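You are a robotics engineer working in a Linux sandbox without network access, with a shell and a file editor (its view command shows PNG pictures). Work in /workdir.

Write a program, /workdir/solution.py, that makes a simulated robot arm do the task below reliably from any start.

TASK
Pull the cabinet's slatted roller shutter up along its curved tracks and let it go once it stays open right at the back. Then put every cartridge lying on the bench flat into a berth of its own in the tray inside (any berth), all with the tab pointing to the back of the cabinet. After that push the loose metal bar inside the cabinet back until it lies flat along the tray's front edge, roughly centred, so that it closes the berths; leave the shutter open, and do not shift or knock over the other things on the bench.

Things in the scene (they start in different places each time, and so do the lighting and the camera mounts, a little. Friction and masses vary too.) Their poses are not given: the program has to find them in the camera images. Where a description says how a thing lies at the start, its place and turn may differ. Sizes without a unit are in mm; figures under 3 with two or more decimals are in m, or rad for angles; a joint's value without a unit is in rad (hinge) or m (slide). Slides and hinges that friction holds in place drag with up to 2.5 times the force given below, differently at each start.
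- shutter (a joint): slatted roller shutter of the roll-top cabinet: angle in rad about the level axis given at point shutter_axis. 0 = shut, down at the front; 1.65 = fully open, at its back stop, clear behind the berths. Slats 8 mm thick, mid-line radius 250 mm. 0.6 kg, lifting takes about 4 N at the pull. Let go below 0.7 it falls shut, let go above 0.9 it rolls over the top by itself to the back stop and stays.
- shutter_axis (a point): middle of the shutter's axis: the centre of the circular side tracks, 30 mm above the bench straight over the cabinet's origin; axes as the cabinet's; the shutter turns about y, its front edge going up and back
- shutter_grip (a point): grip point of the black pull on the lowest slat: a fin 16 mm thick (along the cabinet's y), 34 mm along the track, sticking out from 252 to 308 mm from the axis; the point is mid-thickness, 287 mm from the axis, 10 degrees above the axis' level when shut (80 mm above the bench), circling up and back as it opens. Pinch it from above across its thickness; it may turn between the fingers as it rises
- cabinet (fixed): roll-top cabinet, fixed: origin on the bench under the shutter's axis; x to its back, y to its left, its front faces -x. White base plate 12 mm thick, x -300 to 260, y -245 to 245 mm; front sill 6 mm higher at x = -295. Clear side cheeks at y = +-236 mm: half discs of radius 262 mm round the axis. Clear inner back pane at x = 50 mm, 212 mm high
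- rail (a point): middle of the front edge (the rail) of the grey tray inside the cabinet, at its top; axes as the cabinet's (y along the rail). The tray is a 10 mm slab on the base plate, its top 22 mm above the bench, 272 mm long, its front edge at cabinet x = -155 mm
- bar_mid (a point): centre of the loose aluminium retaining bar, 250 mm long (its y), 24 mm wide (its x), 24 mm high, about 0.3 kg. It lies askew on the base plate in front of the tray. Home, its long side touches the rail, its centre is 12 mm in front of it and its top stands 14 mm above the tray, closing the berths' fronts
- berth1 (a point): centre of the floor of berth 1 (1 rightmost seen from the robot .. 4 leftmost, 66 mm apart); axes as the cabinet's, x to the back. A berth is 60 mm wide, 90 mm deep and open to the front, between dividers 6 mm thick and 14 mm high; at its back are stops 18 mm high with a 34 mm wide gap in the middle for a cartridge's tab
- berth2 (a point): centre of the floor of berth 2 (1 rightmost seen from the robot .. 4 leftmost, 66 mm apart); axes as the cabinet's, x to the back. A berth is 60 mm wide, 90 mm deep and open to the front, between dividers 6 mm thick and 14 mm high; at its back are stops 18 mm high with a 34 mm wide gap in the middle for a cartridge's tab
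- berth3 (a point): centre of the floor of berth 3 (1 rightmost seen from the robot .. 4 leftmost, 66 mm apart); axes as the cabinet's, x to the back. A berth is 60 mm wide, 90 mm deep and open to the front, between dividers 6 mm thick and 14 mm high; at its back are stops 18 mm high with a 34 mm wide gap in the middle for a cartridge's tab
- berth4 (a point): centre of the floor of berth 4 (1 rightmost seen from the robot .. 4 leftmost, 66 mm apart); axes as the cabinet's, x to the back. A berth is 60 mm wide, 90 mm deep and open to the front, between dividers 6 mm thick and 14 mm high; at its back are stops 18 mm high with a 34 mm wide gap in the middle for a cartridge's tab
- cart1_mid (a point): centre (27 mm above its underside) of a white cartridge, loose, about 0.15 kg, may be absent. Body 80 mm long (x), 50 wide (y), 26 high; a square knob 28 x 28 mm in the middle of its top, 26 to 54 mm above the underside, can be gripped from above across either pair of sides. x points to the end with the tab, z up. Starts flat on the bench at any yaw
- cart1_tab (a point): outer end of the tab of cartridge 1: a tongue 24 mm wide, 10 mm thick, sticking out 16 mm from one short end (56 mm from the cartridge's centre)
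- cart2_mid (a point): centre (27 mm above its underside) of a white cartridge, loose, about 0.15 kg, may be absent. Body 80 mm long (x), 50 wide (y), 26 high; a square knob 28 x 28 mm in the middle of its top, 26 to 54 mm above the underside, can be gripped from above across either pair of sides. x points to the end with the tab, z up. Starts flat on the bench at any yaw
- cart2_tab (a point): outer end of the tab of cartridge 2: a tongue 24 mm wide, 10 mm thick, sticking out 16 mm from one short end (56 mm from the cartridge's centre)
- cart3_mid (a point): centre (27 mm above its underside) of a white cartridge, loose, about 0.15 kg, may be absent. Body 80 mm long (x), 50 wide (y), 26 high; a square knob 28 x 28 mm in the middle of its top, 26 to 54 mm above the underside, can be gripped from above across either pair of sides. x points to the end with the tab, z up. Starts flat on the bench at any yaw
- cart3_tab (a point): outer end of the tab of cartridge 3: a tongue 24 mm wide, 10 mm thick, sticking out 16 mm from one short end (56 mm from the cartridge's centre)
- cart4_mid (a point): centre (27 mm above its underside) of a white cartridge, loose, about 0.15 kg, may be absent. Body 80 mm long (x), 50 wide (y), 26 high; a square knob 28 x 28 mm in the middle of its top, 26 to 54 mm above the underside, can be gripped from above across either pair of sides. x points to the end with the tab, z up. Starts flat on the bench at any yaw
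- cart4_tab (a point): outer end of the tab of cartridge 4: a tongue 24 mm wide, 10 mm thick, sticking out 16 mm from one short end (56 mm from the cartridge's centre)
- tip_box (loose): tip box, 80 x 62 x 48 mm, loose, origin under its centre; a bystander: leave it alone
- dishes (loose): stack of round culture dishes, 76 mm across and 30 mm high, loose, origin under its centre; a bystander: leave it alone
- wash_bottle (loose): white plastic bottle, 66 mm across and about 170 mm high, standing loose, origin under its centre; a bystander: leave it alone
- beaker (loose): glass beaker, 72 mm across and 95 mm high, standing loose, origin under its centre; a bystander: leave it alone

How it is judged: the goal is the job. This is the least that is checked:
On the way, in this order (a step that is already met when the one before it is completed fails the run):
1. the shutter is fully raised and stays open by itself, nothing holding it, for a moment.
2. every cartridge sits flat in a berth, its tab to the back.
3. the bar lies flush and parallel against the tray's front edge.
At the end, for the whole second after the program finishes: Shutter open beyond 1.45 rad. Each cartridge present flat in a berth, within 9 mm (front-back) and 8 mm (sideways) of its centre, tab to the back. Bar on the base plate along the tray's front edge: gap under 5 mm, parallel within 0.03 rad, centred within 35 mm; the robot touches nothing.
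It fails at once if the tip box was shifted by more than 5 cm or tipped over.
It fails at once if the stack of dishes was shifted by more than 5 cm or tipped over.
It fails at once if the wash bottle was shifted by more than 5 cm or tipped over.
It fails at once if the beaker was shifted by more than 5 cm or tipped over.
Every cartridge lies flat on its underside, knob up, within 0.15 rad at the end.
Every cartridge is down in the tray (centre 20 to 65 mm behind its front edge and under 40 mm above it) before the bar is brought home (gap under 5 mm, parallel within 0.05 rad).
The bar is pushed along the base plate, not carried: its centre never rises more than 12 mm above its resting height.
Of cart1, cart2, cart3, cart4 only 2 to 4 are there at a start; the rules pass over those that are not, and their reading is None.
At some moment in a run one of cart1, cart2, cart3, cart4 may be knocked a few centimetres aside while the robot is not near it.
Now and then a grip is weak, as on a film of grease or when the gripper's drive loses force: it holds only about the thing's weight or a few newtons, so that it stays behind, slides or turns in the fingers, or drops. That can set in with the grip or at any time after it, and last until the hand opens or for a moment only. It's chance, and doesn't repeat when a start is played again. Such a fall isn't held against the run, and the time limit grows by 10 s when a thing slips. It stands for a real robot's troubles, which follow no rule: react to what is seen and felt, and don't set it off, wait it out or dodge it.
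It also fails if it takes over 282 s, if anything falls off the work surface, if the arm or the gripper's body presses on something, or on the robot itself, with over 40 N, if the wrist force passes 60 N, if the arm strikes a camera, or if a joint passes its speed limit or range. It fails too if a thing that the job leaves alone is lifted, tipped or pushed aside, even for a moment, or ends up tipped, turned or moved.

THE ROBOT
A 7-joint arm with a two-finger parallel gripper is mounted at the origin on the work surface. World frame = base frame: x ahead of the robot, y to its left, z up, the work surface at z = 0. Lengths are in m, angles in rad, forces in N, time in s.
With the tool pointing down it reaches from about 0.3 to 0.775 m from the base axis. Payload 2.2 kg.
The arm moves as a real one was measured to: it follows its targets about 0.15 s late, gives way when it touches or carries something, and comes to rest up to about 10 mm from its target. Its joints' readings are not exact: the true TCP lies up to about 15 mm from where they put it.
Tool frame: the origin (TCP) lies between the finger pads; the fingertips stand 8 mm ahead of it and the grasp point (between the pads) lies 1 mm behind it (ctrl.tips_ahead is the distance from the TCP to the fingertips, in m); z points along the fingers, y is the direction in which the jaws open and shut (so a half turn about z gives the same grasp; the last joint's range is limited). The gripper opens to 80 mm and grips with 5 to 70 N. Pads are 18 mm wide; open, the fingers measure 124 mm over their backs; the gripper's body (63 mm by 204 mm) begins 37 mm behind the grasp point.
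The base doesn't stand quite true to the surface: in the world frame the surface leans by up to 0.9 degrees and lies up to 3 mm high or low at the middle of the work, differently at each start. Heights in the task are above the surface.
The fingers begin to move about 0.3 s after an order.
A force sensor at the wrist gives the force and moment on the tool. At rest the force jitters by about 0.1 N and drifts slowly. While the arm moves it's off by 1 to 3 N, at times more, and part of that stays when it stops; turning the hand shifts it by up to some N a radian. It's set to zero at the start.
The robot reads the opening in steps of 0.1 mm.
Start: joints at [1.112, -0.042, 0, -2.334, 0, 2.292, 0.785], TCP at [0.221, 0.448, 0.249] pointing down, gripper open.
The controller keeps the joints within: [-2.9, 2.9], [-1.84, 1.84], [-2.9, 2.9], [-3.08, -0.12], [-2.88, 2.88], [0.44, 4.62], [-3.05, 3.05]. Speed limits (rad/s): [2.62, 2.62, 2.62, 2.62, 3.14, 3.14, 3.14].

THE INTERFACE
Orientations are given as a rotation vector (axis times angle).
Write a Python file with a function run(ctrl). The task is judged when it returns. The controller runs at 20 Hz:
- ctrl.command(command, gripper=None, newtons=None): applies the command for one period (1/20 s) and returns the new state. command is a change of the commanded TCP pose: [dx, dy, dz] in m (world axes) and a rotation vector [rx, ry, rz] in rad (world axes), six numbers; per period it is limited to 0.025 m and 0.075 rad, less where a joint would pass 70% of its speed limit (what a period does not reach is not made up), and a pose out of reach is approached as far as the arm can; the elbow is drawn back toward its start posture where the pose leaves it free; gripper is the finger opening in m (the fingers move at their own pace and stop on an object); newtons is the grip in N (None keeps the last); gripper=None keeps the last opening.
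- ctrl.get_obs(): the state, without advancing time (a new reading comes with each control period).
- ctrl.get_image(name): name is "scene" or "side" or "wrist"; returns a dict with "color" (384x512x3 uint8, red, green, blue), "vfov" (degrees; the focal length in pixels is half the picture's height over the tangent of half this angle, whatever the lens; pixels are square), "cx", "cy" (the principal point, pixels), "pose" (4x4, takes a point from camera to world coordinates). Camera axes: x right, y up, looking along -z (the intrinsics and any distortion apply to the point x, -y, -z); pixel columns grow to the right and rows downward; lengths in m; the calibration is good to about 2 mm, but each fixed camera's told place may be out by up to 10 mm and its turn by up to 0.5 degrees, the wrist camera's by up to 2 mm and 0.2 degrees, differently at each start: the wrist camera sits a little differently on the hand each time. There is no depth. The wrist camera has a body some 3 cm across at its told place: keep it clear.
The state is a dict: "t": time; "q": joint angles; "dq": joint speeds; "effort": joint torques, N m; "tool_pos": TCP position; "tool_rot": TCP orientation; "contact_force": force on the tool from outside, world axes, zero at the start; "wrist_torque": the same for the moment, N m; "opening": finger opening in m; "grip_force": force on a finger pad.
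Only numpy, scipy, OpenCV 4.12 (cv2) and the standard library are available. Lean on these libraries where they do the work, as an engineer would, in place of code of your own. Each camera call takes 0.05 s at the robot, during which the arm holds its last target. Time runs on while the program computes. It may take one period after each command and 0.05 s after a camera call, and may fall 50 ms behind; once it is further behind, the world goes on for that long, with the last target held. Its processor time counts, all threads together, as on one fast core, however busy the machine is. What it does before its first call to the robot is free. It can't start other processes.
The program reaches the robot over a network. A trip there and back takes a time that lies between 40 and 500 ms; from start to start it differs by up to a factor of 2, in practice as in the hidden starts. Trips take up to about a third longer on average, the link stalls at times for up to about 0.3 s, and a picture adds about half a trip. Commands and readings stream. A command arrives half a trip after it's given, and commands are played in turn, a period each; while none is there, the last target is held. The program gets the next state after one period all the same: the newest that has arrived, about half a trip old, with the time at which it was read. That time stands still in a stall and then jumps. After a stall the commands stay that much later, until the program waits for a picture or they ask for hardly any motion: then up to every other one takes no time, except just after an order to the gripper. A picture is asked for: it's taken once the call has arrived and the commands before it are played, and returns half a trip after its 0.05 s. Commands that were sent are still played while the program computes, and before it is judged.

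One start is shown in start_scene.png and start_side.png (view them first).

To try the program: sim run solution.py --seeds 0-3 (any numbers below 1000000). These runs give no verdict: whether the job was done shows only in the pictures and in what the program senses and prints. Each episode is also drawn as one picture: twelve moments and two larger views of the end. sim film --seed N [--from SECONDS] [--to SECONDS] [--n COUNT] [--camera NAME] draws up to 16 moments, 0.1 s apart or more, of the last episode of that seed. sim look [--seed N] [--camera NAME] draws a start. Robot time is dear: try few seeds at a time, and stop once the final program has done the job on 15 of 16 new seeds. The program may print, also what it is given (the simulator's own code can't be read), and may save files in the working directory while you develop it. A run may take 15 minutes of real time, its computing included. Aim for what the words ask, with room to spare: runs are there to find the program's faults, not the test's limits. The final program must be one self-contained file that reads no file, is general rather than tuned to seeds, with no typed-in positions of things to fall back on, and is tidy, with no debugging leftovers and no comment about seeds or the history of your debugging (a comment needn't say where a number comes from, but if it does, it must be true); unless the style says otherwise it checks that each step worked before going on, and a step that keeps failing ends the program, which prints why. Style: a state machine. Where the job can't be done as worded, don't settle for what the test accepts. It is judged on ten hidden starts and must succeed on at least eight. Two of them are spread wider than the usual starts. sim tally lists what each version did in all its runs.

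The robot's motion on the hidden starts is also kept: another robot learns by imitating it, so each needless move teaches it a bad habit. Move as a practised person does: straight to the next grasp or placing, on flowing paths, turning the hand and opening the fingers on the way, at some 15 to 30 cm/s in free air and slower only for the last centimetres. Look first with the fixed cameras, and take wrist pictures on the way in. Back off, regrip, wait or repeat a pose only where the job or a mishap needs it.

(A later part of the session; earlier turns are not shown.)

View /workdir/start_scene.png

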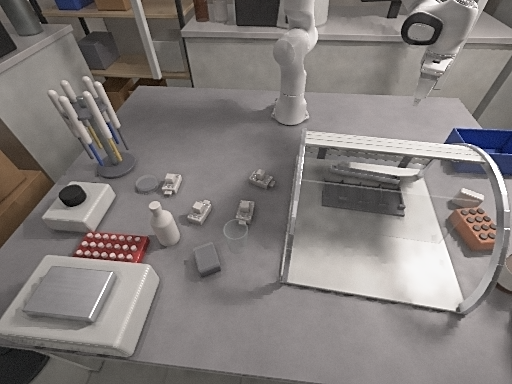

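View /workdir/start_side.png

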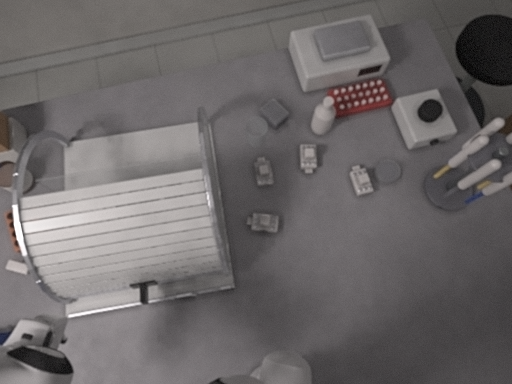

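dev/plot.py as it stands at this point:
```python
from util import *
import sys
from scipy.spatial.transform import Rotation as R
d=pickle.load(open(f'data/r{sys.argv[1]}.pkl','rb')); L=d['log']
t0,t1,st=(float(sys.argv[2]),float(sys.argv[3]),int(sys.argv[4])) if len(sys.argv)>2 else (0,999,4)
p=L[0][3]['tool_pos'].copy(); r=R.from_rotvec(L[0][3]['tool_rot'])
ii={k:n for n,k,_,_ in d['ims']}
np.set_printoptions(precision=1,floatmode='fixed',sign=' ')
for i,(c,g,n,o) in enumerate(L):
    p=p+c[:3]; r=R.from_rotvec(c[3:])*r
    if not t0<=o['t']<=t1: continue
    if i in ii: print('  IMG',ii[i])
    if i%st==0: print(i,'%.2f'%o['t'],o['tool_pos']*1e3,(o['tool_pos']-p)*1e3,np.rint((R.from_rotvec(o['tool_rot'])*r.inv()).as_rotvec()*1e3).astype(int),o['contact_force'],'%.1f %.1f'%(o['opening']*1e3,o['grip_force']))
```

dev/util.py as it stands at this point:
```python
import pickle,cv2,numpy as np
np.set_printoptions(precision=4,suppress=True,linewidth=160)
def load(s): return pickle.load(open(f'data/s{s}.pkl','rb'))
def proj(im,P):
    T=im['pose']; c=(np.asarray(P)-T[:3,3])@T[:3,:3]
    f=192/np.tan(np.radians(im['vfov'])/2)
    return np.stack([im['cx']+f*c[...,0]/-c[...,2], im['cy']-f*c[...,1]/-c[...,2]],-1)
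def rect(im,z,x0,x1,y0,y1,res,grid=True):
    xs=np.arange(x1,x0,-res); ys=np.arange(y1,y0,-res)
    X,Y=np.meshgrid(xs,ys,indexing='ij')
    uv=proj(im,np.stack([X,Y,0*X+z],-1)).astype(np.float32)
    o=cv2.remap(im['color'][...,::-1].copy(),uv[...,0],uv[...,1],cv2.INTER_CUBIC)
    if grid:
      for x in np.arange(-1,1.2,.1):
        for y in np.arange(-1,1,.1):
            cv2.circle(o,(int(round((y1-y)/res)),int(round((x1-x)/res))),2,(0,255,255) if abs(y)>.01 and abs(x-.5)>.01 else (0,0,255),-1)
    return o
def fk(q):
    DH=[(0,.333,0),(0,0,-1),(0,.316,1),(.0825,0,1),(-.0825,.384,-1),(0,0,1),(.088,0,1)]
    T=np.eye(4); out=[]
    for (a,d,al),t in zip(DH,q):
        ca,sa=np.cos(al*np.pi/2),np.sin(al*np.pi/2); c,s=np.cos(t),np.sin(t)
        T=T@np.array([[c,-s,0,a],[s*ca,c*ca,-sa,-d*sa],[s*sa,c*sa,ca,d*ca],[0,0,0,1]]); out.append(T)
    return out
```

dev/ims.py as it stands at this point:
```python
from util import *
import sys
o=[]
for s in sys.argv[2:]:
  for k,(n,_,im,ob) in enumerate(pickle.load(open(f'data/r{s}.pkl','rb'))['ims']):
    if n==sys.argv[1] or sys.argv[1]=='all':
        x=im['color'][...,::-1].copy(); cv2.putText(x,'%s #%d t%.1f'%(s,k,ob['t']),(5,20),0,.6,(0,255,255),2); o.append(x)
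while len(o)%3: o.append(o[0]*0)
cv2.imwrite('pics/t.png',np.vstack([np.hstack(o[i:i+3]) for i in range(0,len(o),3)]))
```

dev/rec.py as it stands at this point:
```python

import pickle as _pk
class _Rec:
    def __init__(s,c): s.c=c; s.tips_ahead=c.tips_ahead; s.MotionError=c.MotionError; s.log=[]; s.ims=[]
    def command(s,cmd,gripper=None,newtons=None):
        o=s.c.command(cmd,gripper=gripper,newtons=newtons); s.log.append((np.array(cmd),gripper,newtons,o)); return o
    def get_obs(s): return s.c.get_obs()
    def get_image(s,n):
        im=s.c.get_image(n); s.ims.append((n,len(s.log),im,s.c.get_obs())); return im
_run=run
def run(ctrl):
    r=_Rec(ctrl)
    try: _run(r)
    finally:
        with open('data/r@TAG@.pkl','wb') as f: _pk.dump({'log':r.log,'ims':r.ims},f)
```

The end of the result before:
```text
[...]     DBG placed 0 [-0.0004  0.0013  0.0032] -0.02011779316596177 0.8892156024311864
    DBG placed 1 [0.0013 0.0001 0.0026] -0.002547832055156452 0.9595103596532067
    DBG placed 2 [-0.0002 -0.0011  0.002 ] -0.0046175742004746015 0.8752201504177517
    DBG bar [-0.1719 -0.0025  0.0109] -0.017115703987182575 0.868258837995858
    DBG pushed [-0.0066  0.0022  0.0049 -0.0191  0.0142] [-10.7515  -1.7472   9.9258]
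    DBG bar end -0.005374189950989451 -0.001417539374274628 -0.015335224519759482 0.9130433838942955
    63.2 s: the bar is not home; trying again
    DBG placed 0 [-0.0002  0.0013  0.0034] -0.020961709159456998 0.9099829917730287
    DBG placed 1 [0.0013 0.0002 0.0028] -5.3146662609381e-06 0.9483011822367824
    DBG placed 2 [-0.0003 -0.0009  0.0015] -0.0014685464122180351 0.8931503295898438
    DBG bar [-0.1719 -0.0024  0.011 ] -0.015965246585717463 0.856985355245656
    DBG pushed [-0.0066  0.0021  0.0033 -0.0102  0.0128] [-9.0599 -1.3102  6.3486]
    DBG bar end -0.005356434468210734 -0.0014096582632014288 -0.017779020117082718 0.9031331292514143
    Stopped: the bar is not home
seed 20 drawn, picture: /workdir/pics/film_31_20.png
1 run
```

```bash
cd /workdir; python3 dev/plot.py 20 33 38.5 2; python3 dev/plot.py 16 29.8 32 2; python3 dev/plot.py 16 46.8 49 2
cat > dev/replay.py <<'E'
# draw every fit the program made on wrist pictures (recorded by rec.py)
from util import *
import sys
o=[]
for s in sys.argv[1].split(','):
  d=pickle.load(open(f'data/r{s}.pkl','rb'))
  t0,t1=(float(sys.argv[2]),float(sys.argv[3])) if len(sys.argv)>2 else (0,999)
  for k,(n,_,im,ob) in enumerate(d['ims']):
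    if (n=='wrist' or len(sys.argv)>4) and t0<=ob['t']<=t1:
        x=im['color'][...,::-1].copy(); cv2.putText(x,'%s #%d t%.1f'%(s,k,ob['t']),(5,20),0,.6,(0,255,255),2)
        for kk,px,m in d.get('fits',[]):
            if kk==k:
                for p in np.rint(px).astype(int):
                    if 0<=p[0]<512 and 0<=p[1]<384: cv2.circle(x,p.tolist(),1,(0,255,0) if m>.5 else (0,0,255),-1)
        o.append(x)
while len(o)%3: o.append(o[0]*0)
cv2.imwrite('pics/t.png',np.vstack([np.hstack(o[i:i+3]) for i in range(0,len(o),3)]))
E
python3 - <<'E'
s=open('dev/rec.py').read()
s=s.replace("    r=_Rec(ctrl)\n","""    r=_Rec(ctrl); fits=[]; calls=[]; _f=View.find
    def find(v,o,*a,**k):
        res=_f(v,o,*a,**k); fits.append((len(r.ims)-1,v.edges(o,res[0][0])[0],res[0][1]))
        calls.append((len(r.ims)-1,next((n for n,x in globals().items() if x is o),'TRAY'),np.array(a[0]),np.array(res[0][0]),res[0][1])); return res
    View.find=find
""").replace("'ims':r.ims}","'ims':r.ims,'fits':fits,'calls':calls}")
open('dev/rec.py','w').write(s)
E
python3 dev/replay.py 16 10 99
```

View /workdir/pics/t.png

```text
  IMG wrist
606 33.37 [ 544.8  302.1  128.1] [-3.0  2.3 -1.9] [34 -2 -6] [ 0.5 -0.5 -1.2] 27.8 40.0
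608 33.47 [ 545.5  303.1  129.3] [-1.9  6.2  5.8] [ 40  -2 -18] [ 0.6  0.2 -1.1] 27.8 40.0
610 33.56 [ 545.9  302.2  128.6] [-1.9  6.6 14.8] [ 38  -3 -23] [ 0.8 -0.4 -1.2] 27.8 40.0
612 33.67 [ 546.1  299.0  125.7] [-1.6  3.6 20.6] [ 27  -2 -27] [ 0.4 -0.8 -0.5] 27.8 40.0
614 33.77 [ 545.3  296.0  119.8] [-2.4  0.7 22.4] [ 16   3 -29] [ 1.7 -1.4 -0.6] 27.8 40.0
616 33.87 [ 543.1  293.5  111.0] [-4.6 -1.9 20.2] [  3  13 -29] [ 2.2 -0.6  0.1] 27.8 40.0
618 33.97 [ 541.2  292.1  101.7] [-6.9 -3.6 16.6] [ -8  23 -28] [ 0.9 -0.7 -1.9] 27.8 40.0
620 34.05 [ 540.7  291.9   95.1] [-8.0 -4.3 14.5] [-14  26 -27] [ 1.4 -0.3 -1.2] 27.8 40.0
622 34.11 [ 540.7  291.8   91.1] [-8.6 -4.9 14.0] [-19  27 -26] [ 1.3 -0.1 -2.0] 27.8 40.0
624 34.11 [ 540.7  291.8   91.1] [-8.6 -4.9 16.4] [-19  27 -26] [ 1.3 -0.1 -2.0] 27.8 40.0
626 34.36 [ 543.5  293.0   85.2] [-5.8 -3.7 11.7] [-20  11 -15] [-1.1 -0.5  5.3] 27.8 40.0
628 34.46 [ 543.8  293.4   85.0] [-5.6 -3.7  8.8] [-25   8 -14] [-1.1 -0.3  4.6] 27.8 40.0
630 34.55 [ 544.1  293.5   84.8] [-5.4 -3.6  1.9] [-25   7 -13] [-1.7 -0.4  6.8] 27.8 40.0
632 34.66 [ 543.9  294.2   81.7] [ -5.5  -2.8 -14.2] [-21   8 -11] [-0.2  0.8  0.1] 27.8 40.0
634 34.76 [ 543.3  294.3   76.0] [ -6.2  -2.7 -38.4] [-18  10 -11] [ 0.4  0.6 -1.8] 27.8 39.9
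636 34.86 [ 543.7  294.3   74.0] [ -5.8  -2.7 -55.7] [-15  11 -11] [-0.3 -0.3 -2.1] 27.8 39.9
638 34.96 [ 546.8  295.5   76.5] [ -2.7  -1.5 -61.1] [ -9   7 -10] [ 0.3 -1.0 -2.1] 27.8 40.0
640 35.06 [ 548.7  297.6   83.0] [ -0.8   0.6 -58.7] [ -1   5 -12] [-3.8 -0.7 -3.5] 27.8 39.9
  IMG wrist
642 35.57 [ 553.2  299.1  140.0] [ 3.8  2.0 -0.8] [  2 -13  -9] [ 0.1  0.3 -1.7] 27.8 40.0
644 35.66 [ 551.9  298.3  138.4] [ 6.4  2.9  4.7] [ -3 -21 -11] [ 0.7  0.3 -2.0] 27.8 40.0
646 35.76 [ 551.7  297.8  138.0] [  7.9   2.9  14.4] [ -6 -24 -13] [ 1.3  0.1 -1.4] 27.8 40.0
648 35.85 [ 549.8  296.6  135.8] [  6.3   1.7  21.9] [ -8 -19 -12] [ 1.0  0.1 -0.4] 27.8 40.0
650 35.97 [ 543.9  293.5  128.5] [ 0.6 -1.5 23.2] [-15  -2 -11] [-0.0  0.2 -1.4] 27.8 40.0
652 36.07 [ 540.0  291.5  119.6] [-3.7 -3.8 21.9] [-22  11 -10] [-0.4 -1.0 -2.1] 27.8 40.0
654 36.16 [ 538.9  291.3  110.8] [-5.5 -4.5 16.3] [-24  18  -9] [ 0.9  0.3 -2.2] 27.8 40.0
656 36.26 [ 538.7  291.5  101.6] [-6.4 -4.8  7.1] [-25  21  -9] [ 1.2 -0.0 -1.3] 27.8 40.0
658 36.36 [ 538.9  291.8   94.5] [-7.0 -5.1 -0.0] [-24  22  -9] [-0.1  0.3 -2.8] 27.8 40.0
660 36.45 [ 539.5  292.2   92.1] [-7.3 -5.3 -2.4] [-23  22  -9] [ 0.3 -0.2 -2.8] 27.8 40.0
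662 36.57 [ 541.0  293.2   92.8] [-7.1 -5.1 -0.1] [-22  21  -9] [ 0.6 -0.3 -1.5] 27.8 40.0
664 36.66 [ 542.0  293.9   93.5] [-6.5 -4.6  6.9] [-21  19  -9] [-0.0 -0.3 -1.6] 27.8 40.0
666 36.77 [ 542.9  294.5   93.7] [-5.9 -4.1 12.5] [-19  17  -9] [ 0.4 -0.2 -1.1] 27.8 40.0
668 36.87 [ 543.2  294.6   91.8] [-5.8 -4.1 14.4] [-18  16  -9] [ 1.2  0.2 -0.3] 27.8 40.0
670 36.97 [ 542.9  294.5   86.3] [-6.3 -4.3 11.6] [-18  16  -9] [ 0.9  0.6 -0.7] 27.8 40.0
672 37.07 [ 542.6  294.4   79.9] [-6.9 -4.6  6.6] [-18  16  -9] [ 1.4 -0.3 -1.2] 27.8 40.0
674 37.15 [ 542.5  294.4   75.9] [-7.3 -4.8  3.2] [-17  16  -9] [ 0.7 -0.2 -1.7] 27.8 40.0
676 37.27 [ 543.2  294.7   73.6] [-6.7 -4.5  1.9] [-16  15  -9] [ 0.5 -0.4 -1.7] 27.8 40.0
678 37.37 [ 543.8  295.0   73.5] [-6.0 -4.2  2.8] [-15  14  -9] [ 0.9 -0.3 -1.5] 27.8 40.0
680 37.46 [ 544.1  295.2   73.6] [-5.8 -4.0  3.9] [-15  13  -9] [ 0.6 -0.1 -1.3] 27.8 40.0
682 37.57 [ 544.0  295.2   72.9] [-5.9 -4.0  4.2] [-15  13  -9] [-0.2 -0.3  0.2] 27.8 40.0
684 37.66 [ 544.2  295.4   72.9] [-5.7 -3.8  5.2] [-15  13  -9] [ 0.4 -0.2  0.1] 27.8 40.0
686 37.76 [ 544.2  295.4   72.8] [-5.7 -3.8  5.6] [-15  12  -9] [-0.2 -0.5  1.8] 27.8 40.0
  IMG side
688 38.19 [ 544.2  295.7   72.1] [-5.6 -3.6  5.0] [-15  12  -9] [ 0.7  0.6  0.3] 31.2 0.0
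690 38.30 [ 544.0  295.4   70.3] [-6.0 -3.8  2.0] [-15  12  -9] [ 0.8  0.1  0.1] 40.8 0.0
692 38.40 [ 544.2  295.3   69.3] [-6.0 -4.0 -4.2] [-14  12  -9] [ 0.8 -0.0 -0.4] 43.6 0.0
530 29.82 [ 580.1   71.5  132.4] [-4.3  2.8 25.6] [ 33 -18   1] [-0.4  1.3 -0.1] 27.8 39.6
532 29.93 [ 577.9   70.7  122.6] [-6.7  1.9 23.0] [29 -3  2] [ 0.6 -0.1 -0.2] 27.8 39.6
534 30.03 [ 576.4   70.3  112.5] [-9.0  1.4 14.2] [ 26  13   2] [ 0.5  0.9 -1.2] 27.8 39.6
536 30.12 [ 576.5   70.2  104.2] [-9.8  1.0  6.0] [ 24  22   2] [-0.4  0.6 -1.7] 27.8 39.6
538 30.23 [ 577.5   70.2   98.1] [-9.8  0.8 -0.1] [ 21  27   2] [-0.0  0.0 -2.4] 27.8 39.6
540 30.33 [ 579.4   70.2   97.1] [-9.0  0.5 -1.1] [ 17  30   4] [ 0.2  0.8 -1.9] 27.8 39.6
542 30.43 [ 581.3   70.3   98.3] [-7.7  0.1  4.9] [ 12  32   6] [ 0.0  0.8 -0.8] 27.8 39.6
544 30.53 [ 582.8   70.4   98.8] [-6.1 -0.2 11.6] [  7  31   8] [-0.1  0.9 -0.8] 27.8 39.6
546 30.63 [ 584.1   70.4   98.3] [-4.7 -0.4 15.7] [  3  26   9] [-0.3 -0.2 -0.4] 27.8 39.6
548 30.73 [ 585.1   70.5   94.8] [-3.5 -0.5 15.4] [  0  22  10] [-0.3  0.5 -0.3] 27.8 39.6
550 30.83 [ 585.2   70.5   88.2] [-3.2 -0.8 10.9] [-3 21 11] [-0.5 -0.1 -0.5] 27.8 39.6
552 30.93 [ 585.4   71.1   84.8] [-2.7 -0.4  7.1] [-5 20 12] [-1.5  0.5  5.4] 27.9 39.7
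554 31.02 [ 585.4   71.4   83.1] [-2.7 -0.0  0.6] [-6 18 12] [ 0.5  0.7 -1.3] 27.8 39.6
556 31.13 [ 585.1   71.3   79.3] [ -3.0  -0.2 -12.5] [-5 18  9] [ 0.2  0.9 -1.4] 27.8 39.6
558 31.23 [ 585.2   71.2   78.5] [ -2.9  -0.2 -29.8] [-4 18  6] [-0.2  0.6 -1.1] 27.8 39.6
560 31.33 [ 587.0   71.3   80.4] [ -1.2  -0.1 -46.0] [-4 14  4] [-0.7  0.6 -2.6] 27.8 39.6
562 31.43 [ 588.8   71.7   87.6] [  0.6   0.2 -50.1] [-2  8  1] [-4.6 -0.2 -3.6] 27.8 39.6
564 31.53 [ 592.3   72.1  102.7] [  4.1   0.7 -40.7] [-2 -4  0] [ 0.4  1.6 -2.7] 27.8 39.6
566 31.63 [ 594.9   72.2  122.9] [  6.7   0.7 -22.7] [ -3 -15  -2] [ 0.1  0.7  0.9] 27.8 39.6
  IMG wrist
568 31.97 [ 592.3   71.9  142.9] [ 6.6  0.9  1.5] [-11 -21  -7] [-0.3  0.4 -0.7] 27.8 39.6
  IMG wrist
846 47.04 [ 588.0  140.2  133.0] [-6.8  0.1 -1.6] [ 15   9 -21] [ 0.3  0.8 -1.2] 27.8 39.9
848 47.13 [ 589.1  140.8  134.1] [-2.7  0.7  1.5] [ 15   9   1] [ 0.8  0.0 -1.3] 27.8 39.9
850 47.24 [ 589.5  140.8  134.3] [-1.9 -0.3 10.7] [ 14   7  11] [-0.1  0.2 -1.8] 27.8 39.9
852 47.33 [ 589.5  140.1  133.9] [-2.0 -1.4 19.6] [ 10   7  15] [ 0.3 -0.5 -1.2] 27.8 39.9
854 47.43 [ 588.6  139.5  130.7] [-2.8 -1.9 24.7] [  4  11  19] [ 0.4 -0.7 -1.5] 27.8 39.9
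856 47.54 [ 586.7  139.8  121.8] [-4.4 -1.6 23.0] [-3 18 21] [-0.1 -0.2 -0.7] 27.8 39.9
858 47.64 [ 585.6  140.1  110.9] [-5.5 -1.4 18.4] [-5 22 22] [-0.8 -0.0 -2.3] 27.8 39.9
860 47.74 [ 585.2  139.7  101.1] [-6.0 -2.0 13.9] [-7 24 23] [ 0.1 -0.1 -2.5] 27.8 39.9
862 47.84 [ 585.4  139.1   94.3] [-6.0 -2.9 11.2] [-9 23 24] [-0.1  0.2 -2.2] 27.8 39.9
864 47.94 [ 585.6  139.0   89.5] [-5.8 -3.4  9.5] [-9 22 25] [ 0.2  0.4 -1.7] 27.8 39.9
866 48.04 [ 586.1  140.2   87.4] [-5.3 -2.6  7.5] [-9 19 25] [ 0.2  0.9  1.0] 27.8 39.9
868 48.14 [ 586.2  141.0   86.4] [-5.2 -1.8  1.7] [-8 16 21] [ 0.2  1.0 -0.2] 27.8 39.9
870 48.23 [ 585.9  140.9   82.9] [ -5.6  -1.8 -11.1] [-7 16 17] [ 0.6  0.7 -1.6] 27.8 39.9
872 48.34 [ 586.0  140.9   80.5] [ -5.5  -1.9 -30.0] [-5 16 13] [-0.0  0.0 -2.9] 27.8 39.9
874 48.43 [ 588.5  141.5   82.7] [ -2.9  -1.3 -45.5] [-3 10  9] [-0.9 -0.1 -2.4] 27.8 39.9
876 48.54 [ 589.7  143.1   88.3] [ -1.7   0.3 -50.9] [ 2  7 -1] [-5.9 -0.3 -4.5] 27.8 39.9
878 48.64 [ 592.9  144.9  102.2] [  1.5   2.1 -42.4] [ 6 -5 -5] [ 0.3 -0.5 -2.2] 27.8 39.9
880 48.74 [ 598.2  145.3  123.9] [  6.8   2.5 -22.6] [  8 -22  -4] [ 1.8 -1.4 -0.1] 27.8 39.9
```

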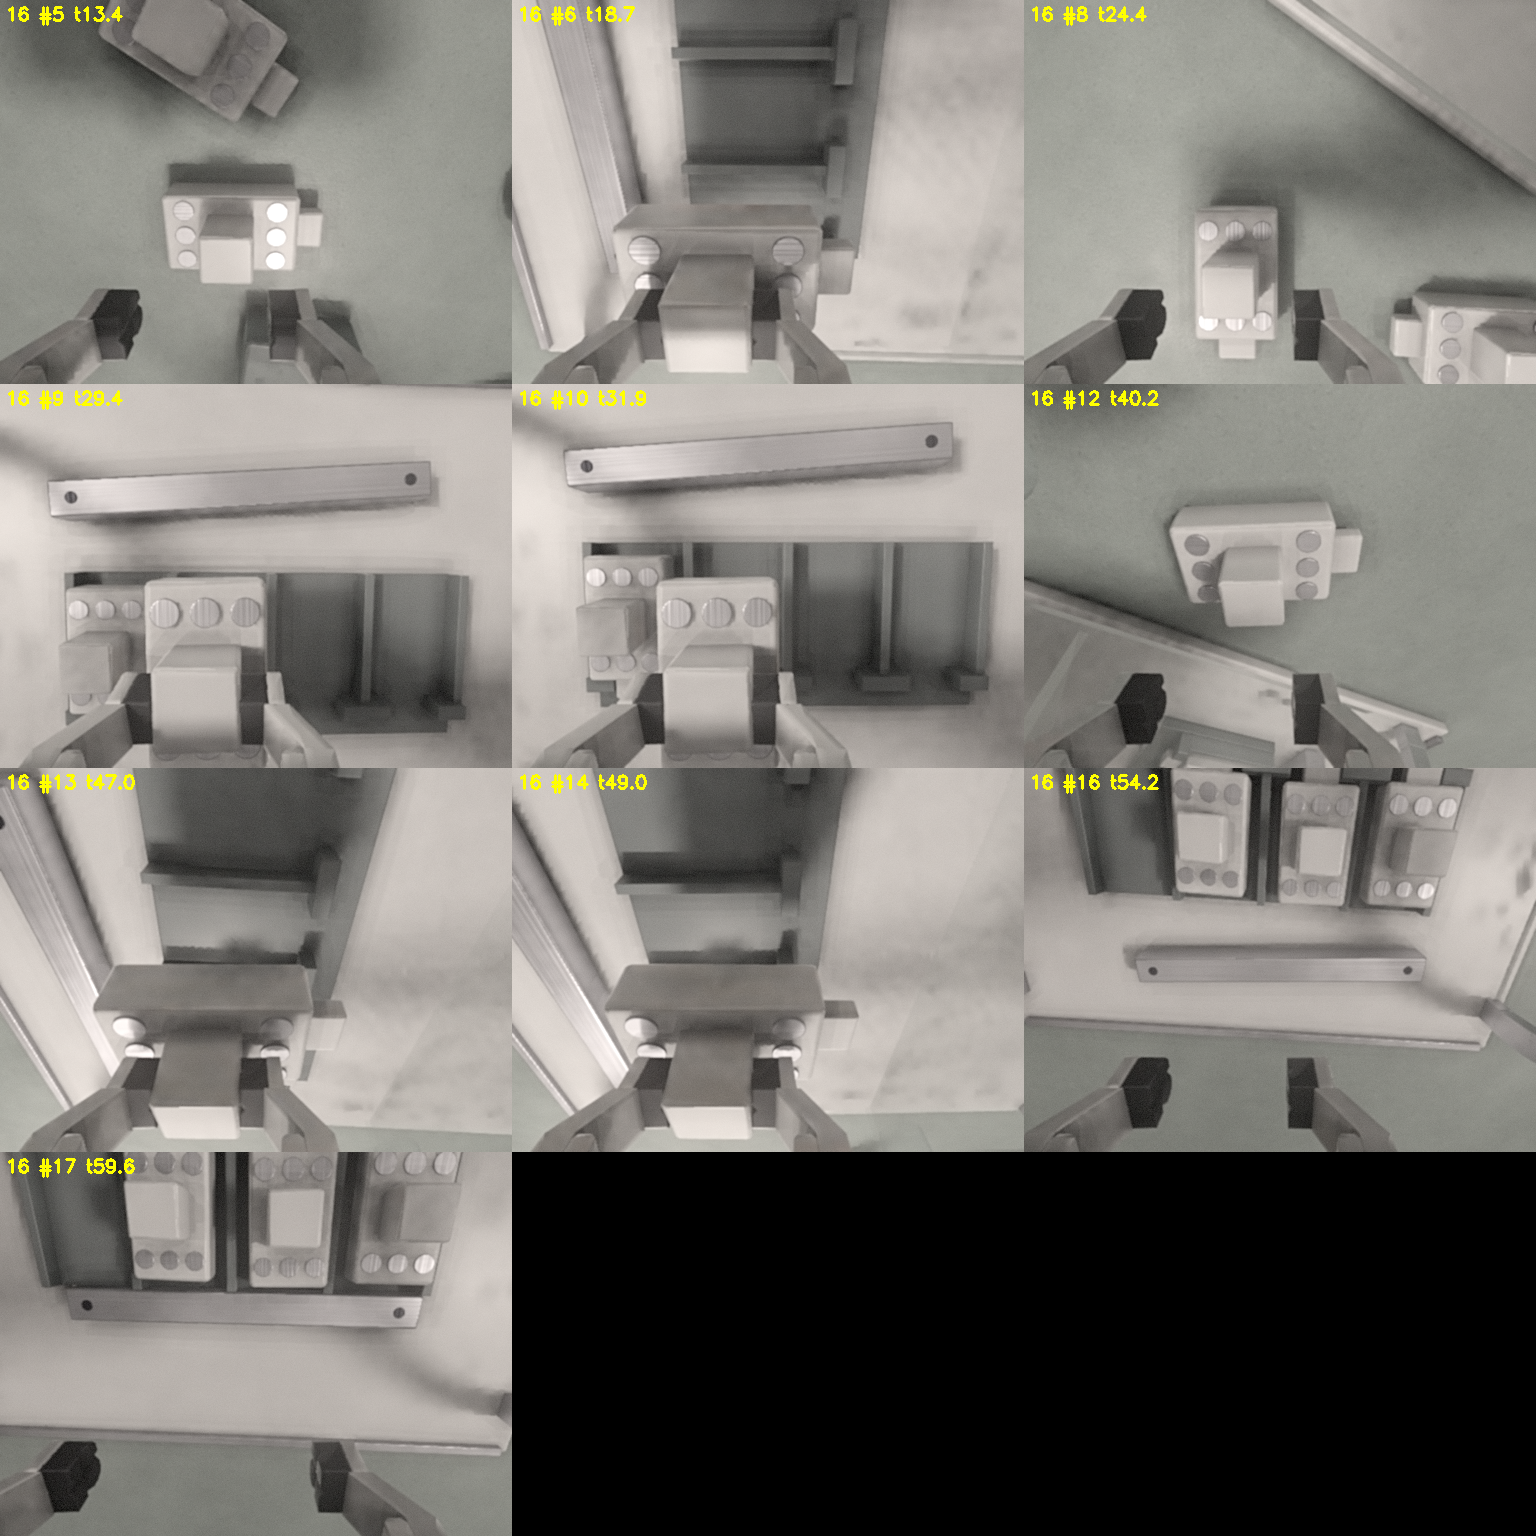

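```bash
cd /workdir; cat > dev/ident.py <<'E'
from util import *
from scipy.spatial.transform import Rotation as R
import sys
def jac(q):
    T=fk(q); p=T[6][:3,3]+.2112*T[6][:3,2]
    return np.array([np.r_[np.cross(t[:3,2],p-t[:3,3]),t[:3,2]] for t in T]).T
def get(s):
    d=pickle.load(open(f'data/r{s}.pkl','rb')); L=d['log']
    p=L[0][3]['tool_pos'].copy(); r=R.from_rotvec(L[0][3]['tool_rot']); Q=[]
    o=L[0][3]; T=fk(o['q'])[6]; off=R.from_matrix(T[:3,:3]).inv()*r
    for c,_,_,o in L:
        p=p+c[:3]; r=R.from_rotvec(c[3:])*r; q=o['q'].copy()
        for _ in range(3):
            T=fk(q)[6]; q+=np.linalg.pinv(jac(q))@np.r_[p-T[:3,3]-.2112*T[:3,2],(r*(R.from_matrix(T[:3,:3])*off).inv()).as_rotvec()]
        Q.append(q)
    return np.array([l[3]['t'] for l in L]),np.array(Q),np.array([l[3]['q'] for l in L]),np.array([l[3]['dq'] for l in L])
if __name__=='__main__':
    t,C,Q,D=get(20); rows=[]
    for j in range(7):
        im=np.full((220,1500,3),255,np.uint8); k=(t>32.6)&(t<39.2); lo,hi=np.percentile(np.r_[C[k,j],Q[k,j]],[12,88]); lo-=.02;hi+=.02
        for Y,col,dt in ((C,(0,0,255),.25),(Q,(255,0,0),0)):
            P=np.c_[(t[k]+dt-32.6)*220,210-(Y[k,j]-lo)/(hi-lo)*200].astype(np.int32); cv2.polylines(im,[P],0,col,1,cv2.LINE_AA)
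        cv2.putText(im,'q%d range %.3f'%(j+1,hi-lo),(1250,20),0,.6,(0,0,0)); im[-1]=0; rows.append(im)
    cv2.imwrite('pics/t.png',np.vstack(rows))
E
python3 dev/ident.py
```

View /workdir/pics/t.png

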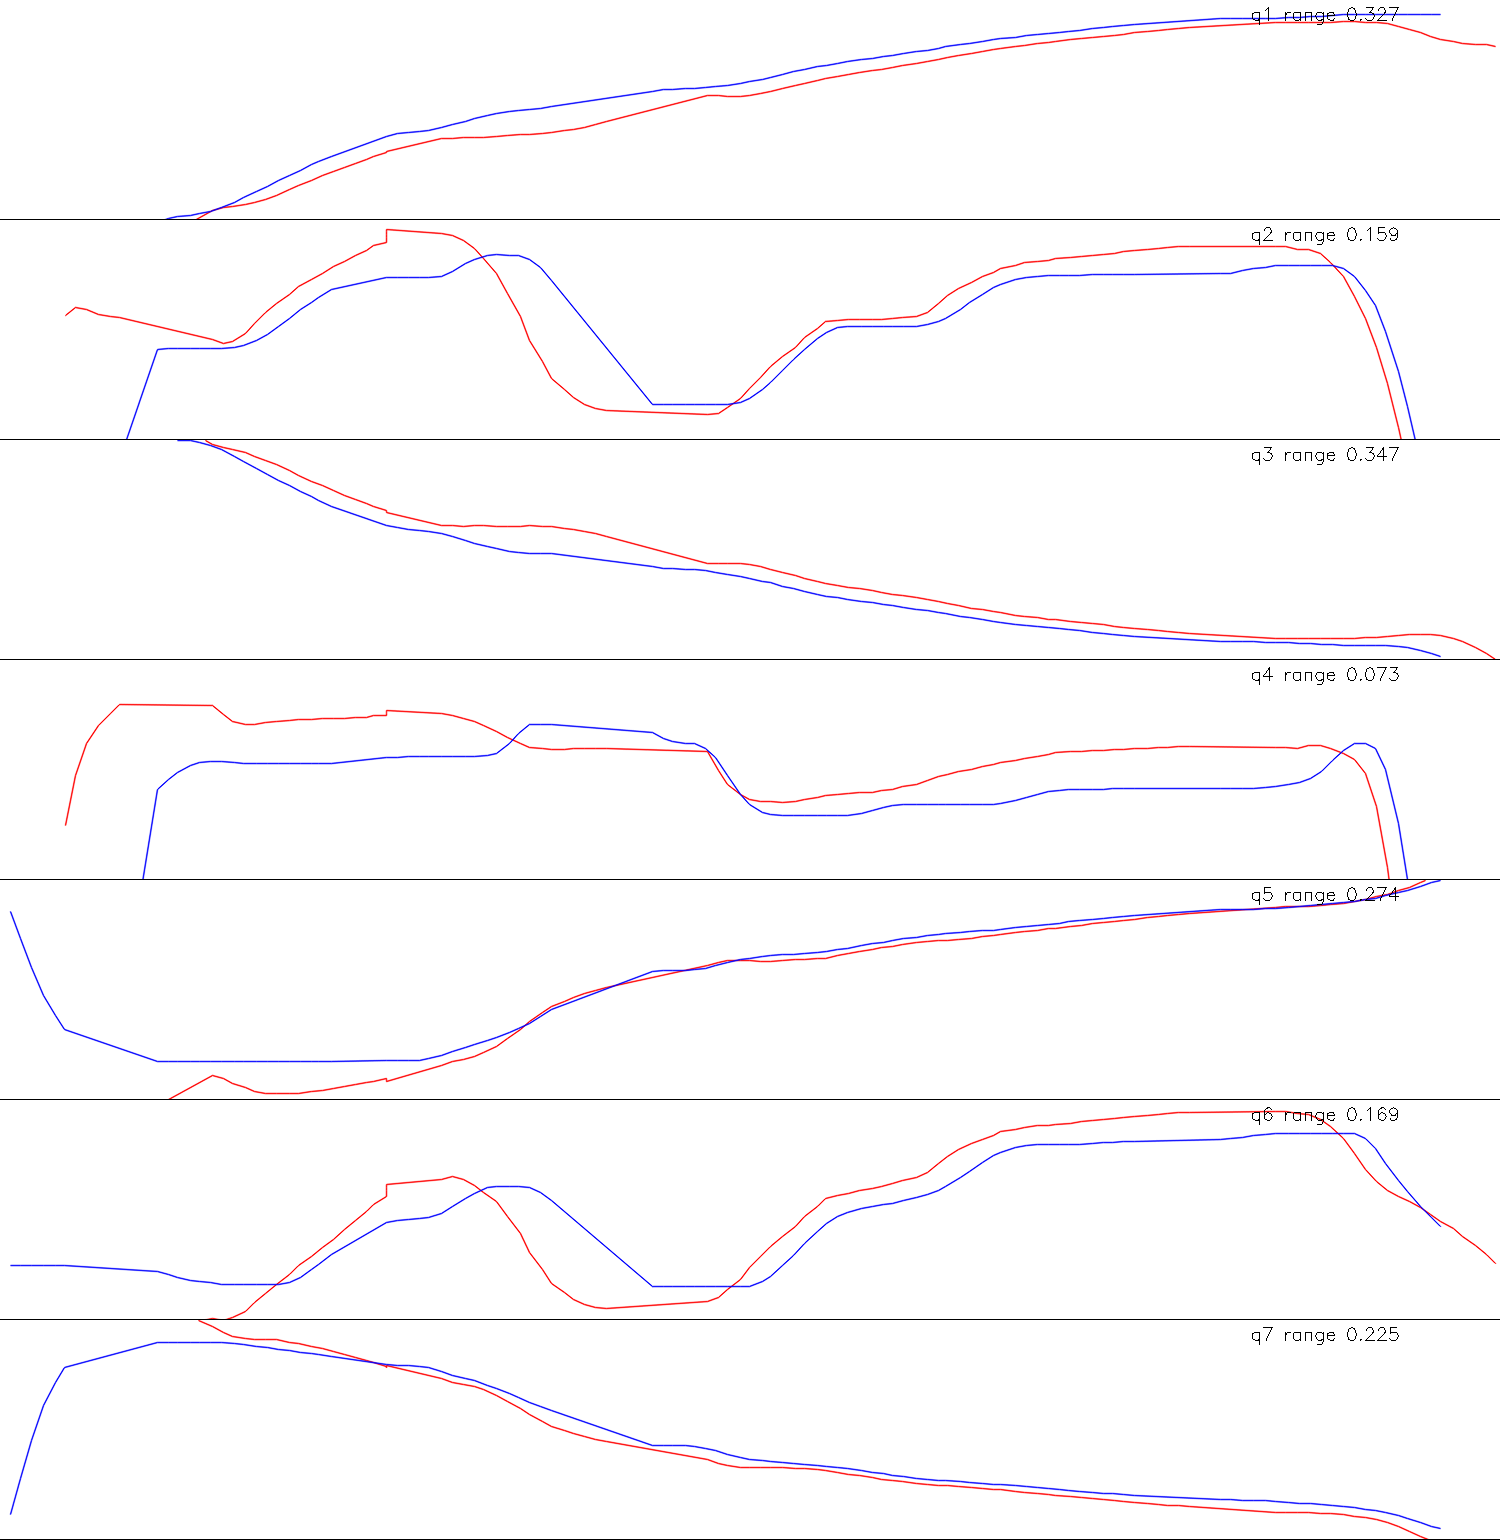

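```bash
cd /workdir; cat > dev/desc.py <<'E'
from util import *
from scipy.spatial.transform import Rotation as R
import sys
np.set_printoptions(precision=1,floatmode='fixed',sign=' ')
for s in sys.argv[1:]:
    L=pickle.load(open(f'data/r{s}.pkl','rb'))['log']
    p=L[0][3]['tool_pos'].copy(); r=R.from_rotvec(L[0][3]['tool_rot']); E=[]
    for c,g,n,o in L:
        p=p+c[:3]; r=R.from_rotvec(c[3:])*r; B=R.from_euler('z',np.arctan2(p[1],p[0])).as_matrix()
        E.append(np.r_[(o['tool_pos']-p)@B,(R.from_rotvec(o['tool_rot'])*r.inv()).as_rotvec()@B]*1e3)
    for i,(c,g,n,o) in enumerate(L):
        if g is not None and g<.047: print(s,'pick ' if g==0 else 'place','%.1f r%.2f'%(o['t'],np.hypot(*o['tool_pos'][:2])),E[i-(0 if g==0 else 6)],'q3 %.2f'%o['q'][2],np.round((o['q']-L[i-8][3]['q'])*1e3).astype(int))
E
python3 dev/desc.py 3 4 16 20
```

```text
3 pick  4.4 r0.45 [ -9.4   0.5   8.6  -8.3  19.6 -10.0] q3 -0.26 [-26 134  21  41  14  95  -9]
3 pick  13.6 r0.59 [ -9.7   2.4   7.9 -10.6  24.5  -9.0] q3 -0.12 [-30  46  31   8   0  46   0]
3 place 19.6 r0.61 [ -4.4   0.8  14.3  -0.9  29.5 -20.0] q3 0.11 [ 12  38 -16   0   0  51 -11]
3 pick  25.2 r0.57 [ -9.3   1.9   7.5 -10.3  21.1  -1.2] q3 -0.11 [-33  48  34  10   0  46   0]
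3 place 31.7 r0.63 [ -5.4  -1.0  18.6 -11.8  26.5  -7.0] q3 0.11 [ 14  42 -16   0  11  51  -5]
3 pick  36.8 r0.63 [ -9.6   2.8   9.5   0.2  23.0 -12.3] q3 -0.09 [-19  38  18   9   0  33   0]
3 place 42.8 r0.59 [-8.3  1.4 12.5 20.9 29.8  5.4] q3 0.14 [ 38  46 -39   1  -1  61   5]
3 pick  47.7 r0.49 [-9.1  1.8  8.1  6.4 26.2 -1.0] q3 -0.07 [ 41  66 -43  17 -15  53  21]
3 place 54.5 r0.66 [ -5.8   1.2  20.3   6.2  29.0 -11.3] q3 0.04 [-6 40 10  0 -3 53  0]
4 pick  4.3 r0.48 [-7.6  2.1  7.2  0.4 22.3 -2.6] q3 -0.21 [-3 61  0 22 -5 41  0]
4 pick  13.7 r0.58 [-8.3  1.9  6.9 -8.6 18.7  1.1] q3 -0.16 [-35  46  40  17   0  37   0]
4 place 20.0 r0.61 [ -6.1   1.3   8.4  10.3  27.4 -18.7] q3 0.06 [  9  32 -10   0   0  38  -2]
4 pick  25.0 r0.69 [ -9.2   3.1   5.0   0.5  25.0 -14.2] q3 -0.08 [-10  37  14  17   0  28   0]
4 place 32.4 r0.64 [-7.3 -1.0  2.9 -6.7 19.7  3.6] q3 0.11 [ 15   3 -16   1  16   5   0]
4 pick  38.3 r0.57 [ -9.7   0.1  10.3 -18.8  27.8 -22.4] q3 -0.16 [-50  58  51   2   0  67 -19]
4 pick  43.5 r0.59 [ -9.5  -0.3   6.2 -21.5  22.0  23.2] q3 -0.03 [-10  42  10  10   4  39   1]
4 place 51.0 r0.59 [ -6.8   2.1  11.2  17.2  19.4 -19.5] q3 0.04 [ 8 33 -8  3  0 32  0]
4 pick  55.8 r0.67 [-7.3  3.3  4.8  6.7 18.7 -8.4] q3 0.07 [-41  46  50  22 -20  38  -4]
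4 place 62.9 r0.68 [-6.8  1.4  2.5  2.7 23.8 -8.8] q3 0.25 [-15   8  15   3 -10   6   0]
16 pick  4.9 r0.42 [-7.5  1.8  6.1 -1.4 21.0 -9.4] q3 -0.33 [-52  89  62  27  51  61 -34]
16 pick  14.5 r0.62 [ -8.7   4.0   6.9   7.3  17.4 -15.5] q3 -0.17 [-32  41  39  12  -1  40   0]
16 place 20.9 r0.58 [-6.3  0.7  4.1  3.0 17.3 -5.9] q3 0.08 [ 12   4 -12   0   0   6   0]
16 pick  25.5 r0.58 [ -7.7   1.8   6.1 -15.2  19.1  -3.3] q3 -0.04 [-18  31  24   0   0  41   0]
16 place 34.3 r0.59 [-5.9 -0.1  5.1 -8.1 15.0 -6.5] q3 0.06 [ 4  2 -4  1  4  1 -2]
16 pick  41.3 r0.70 [ -6.5   3.8   6.1  -4.2  33.3 -26.4] q3 0.03 [ -3  29  11   0 -10  40 -15]
16 place 51.5 r0.60 [-6.0 -0.5  4.2 -2.6 11.8 -2.4] q3 -0.09 [ 11   6 -11   0   6   6   0]
20 pick  4.4 r0.45 [-7.5  1.9  6.2 -0.4 23.4  7.8] q3 -0.21 [ -3  81  -4  31 -28  51  37]
20 pick  14.2 r0.57 [-8.1  2.5  6.2 -7.7 18.2 -7.5] q3 -0.18 [-41  42  47  15   0  36   0]
20 place 21.4 r0.59 [ -6.6   0.9   2.9   6.9  21.0 -15.9] q3 0.06 [ 9  4 -9  2  0  3 -1]
20 pick  27.8 r0.71 [-10.6   4.3   6.7   7.0  33.6 -31.9] q3 -0.13 [-25  36  33   7 -26  29  -2]
20 place 37.8 r0.62 [-7.0 -0.8  3.9 -7.1 19.0 -8.8] q3 0.10 [ 15   1 -14   1  12   3  -7]
20 pick  43.3 r0.66 [-12.0   3.9   8.4   6.3  33.5 -20.0] q3 -0.15 [-38  55  41  32  -3  17  -5]
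20 place 50.8 r0.57 [-8.4  1.6  9.8 16.9 21.8  7.6] q3 0.06 [ 12  35 -12   5   0  29   1]
```

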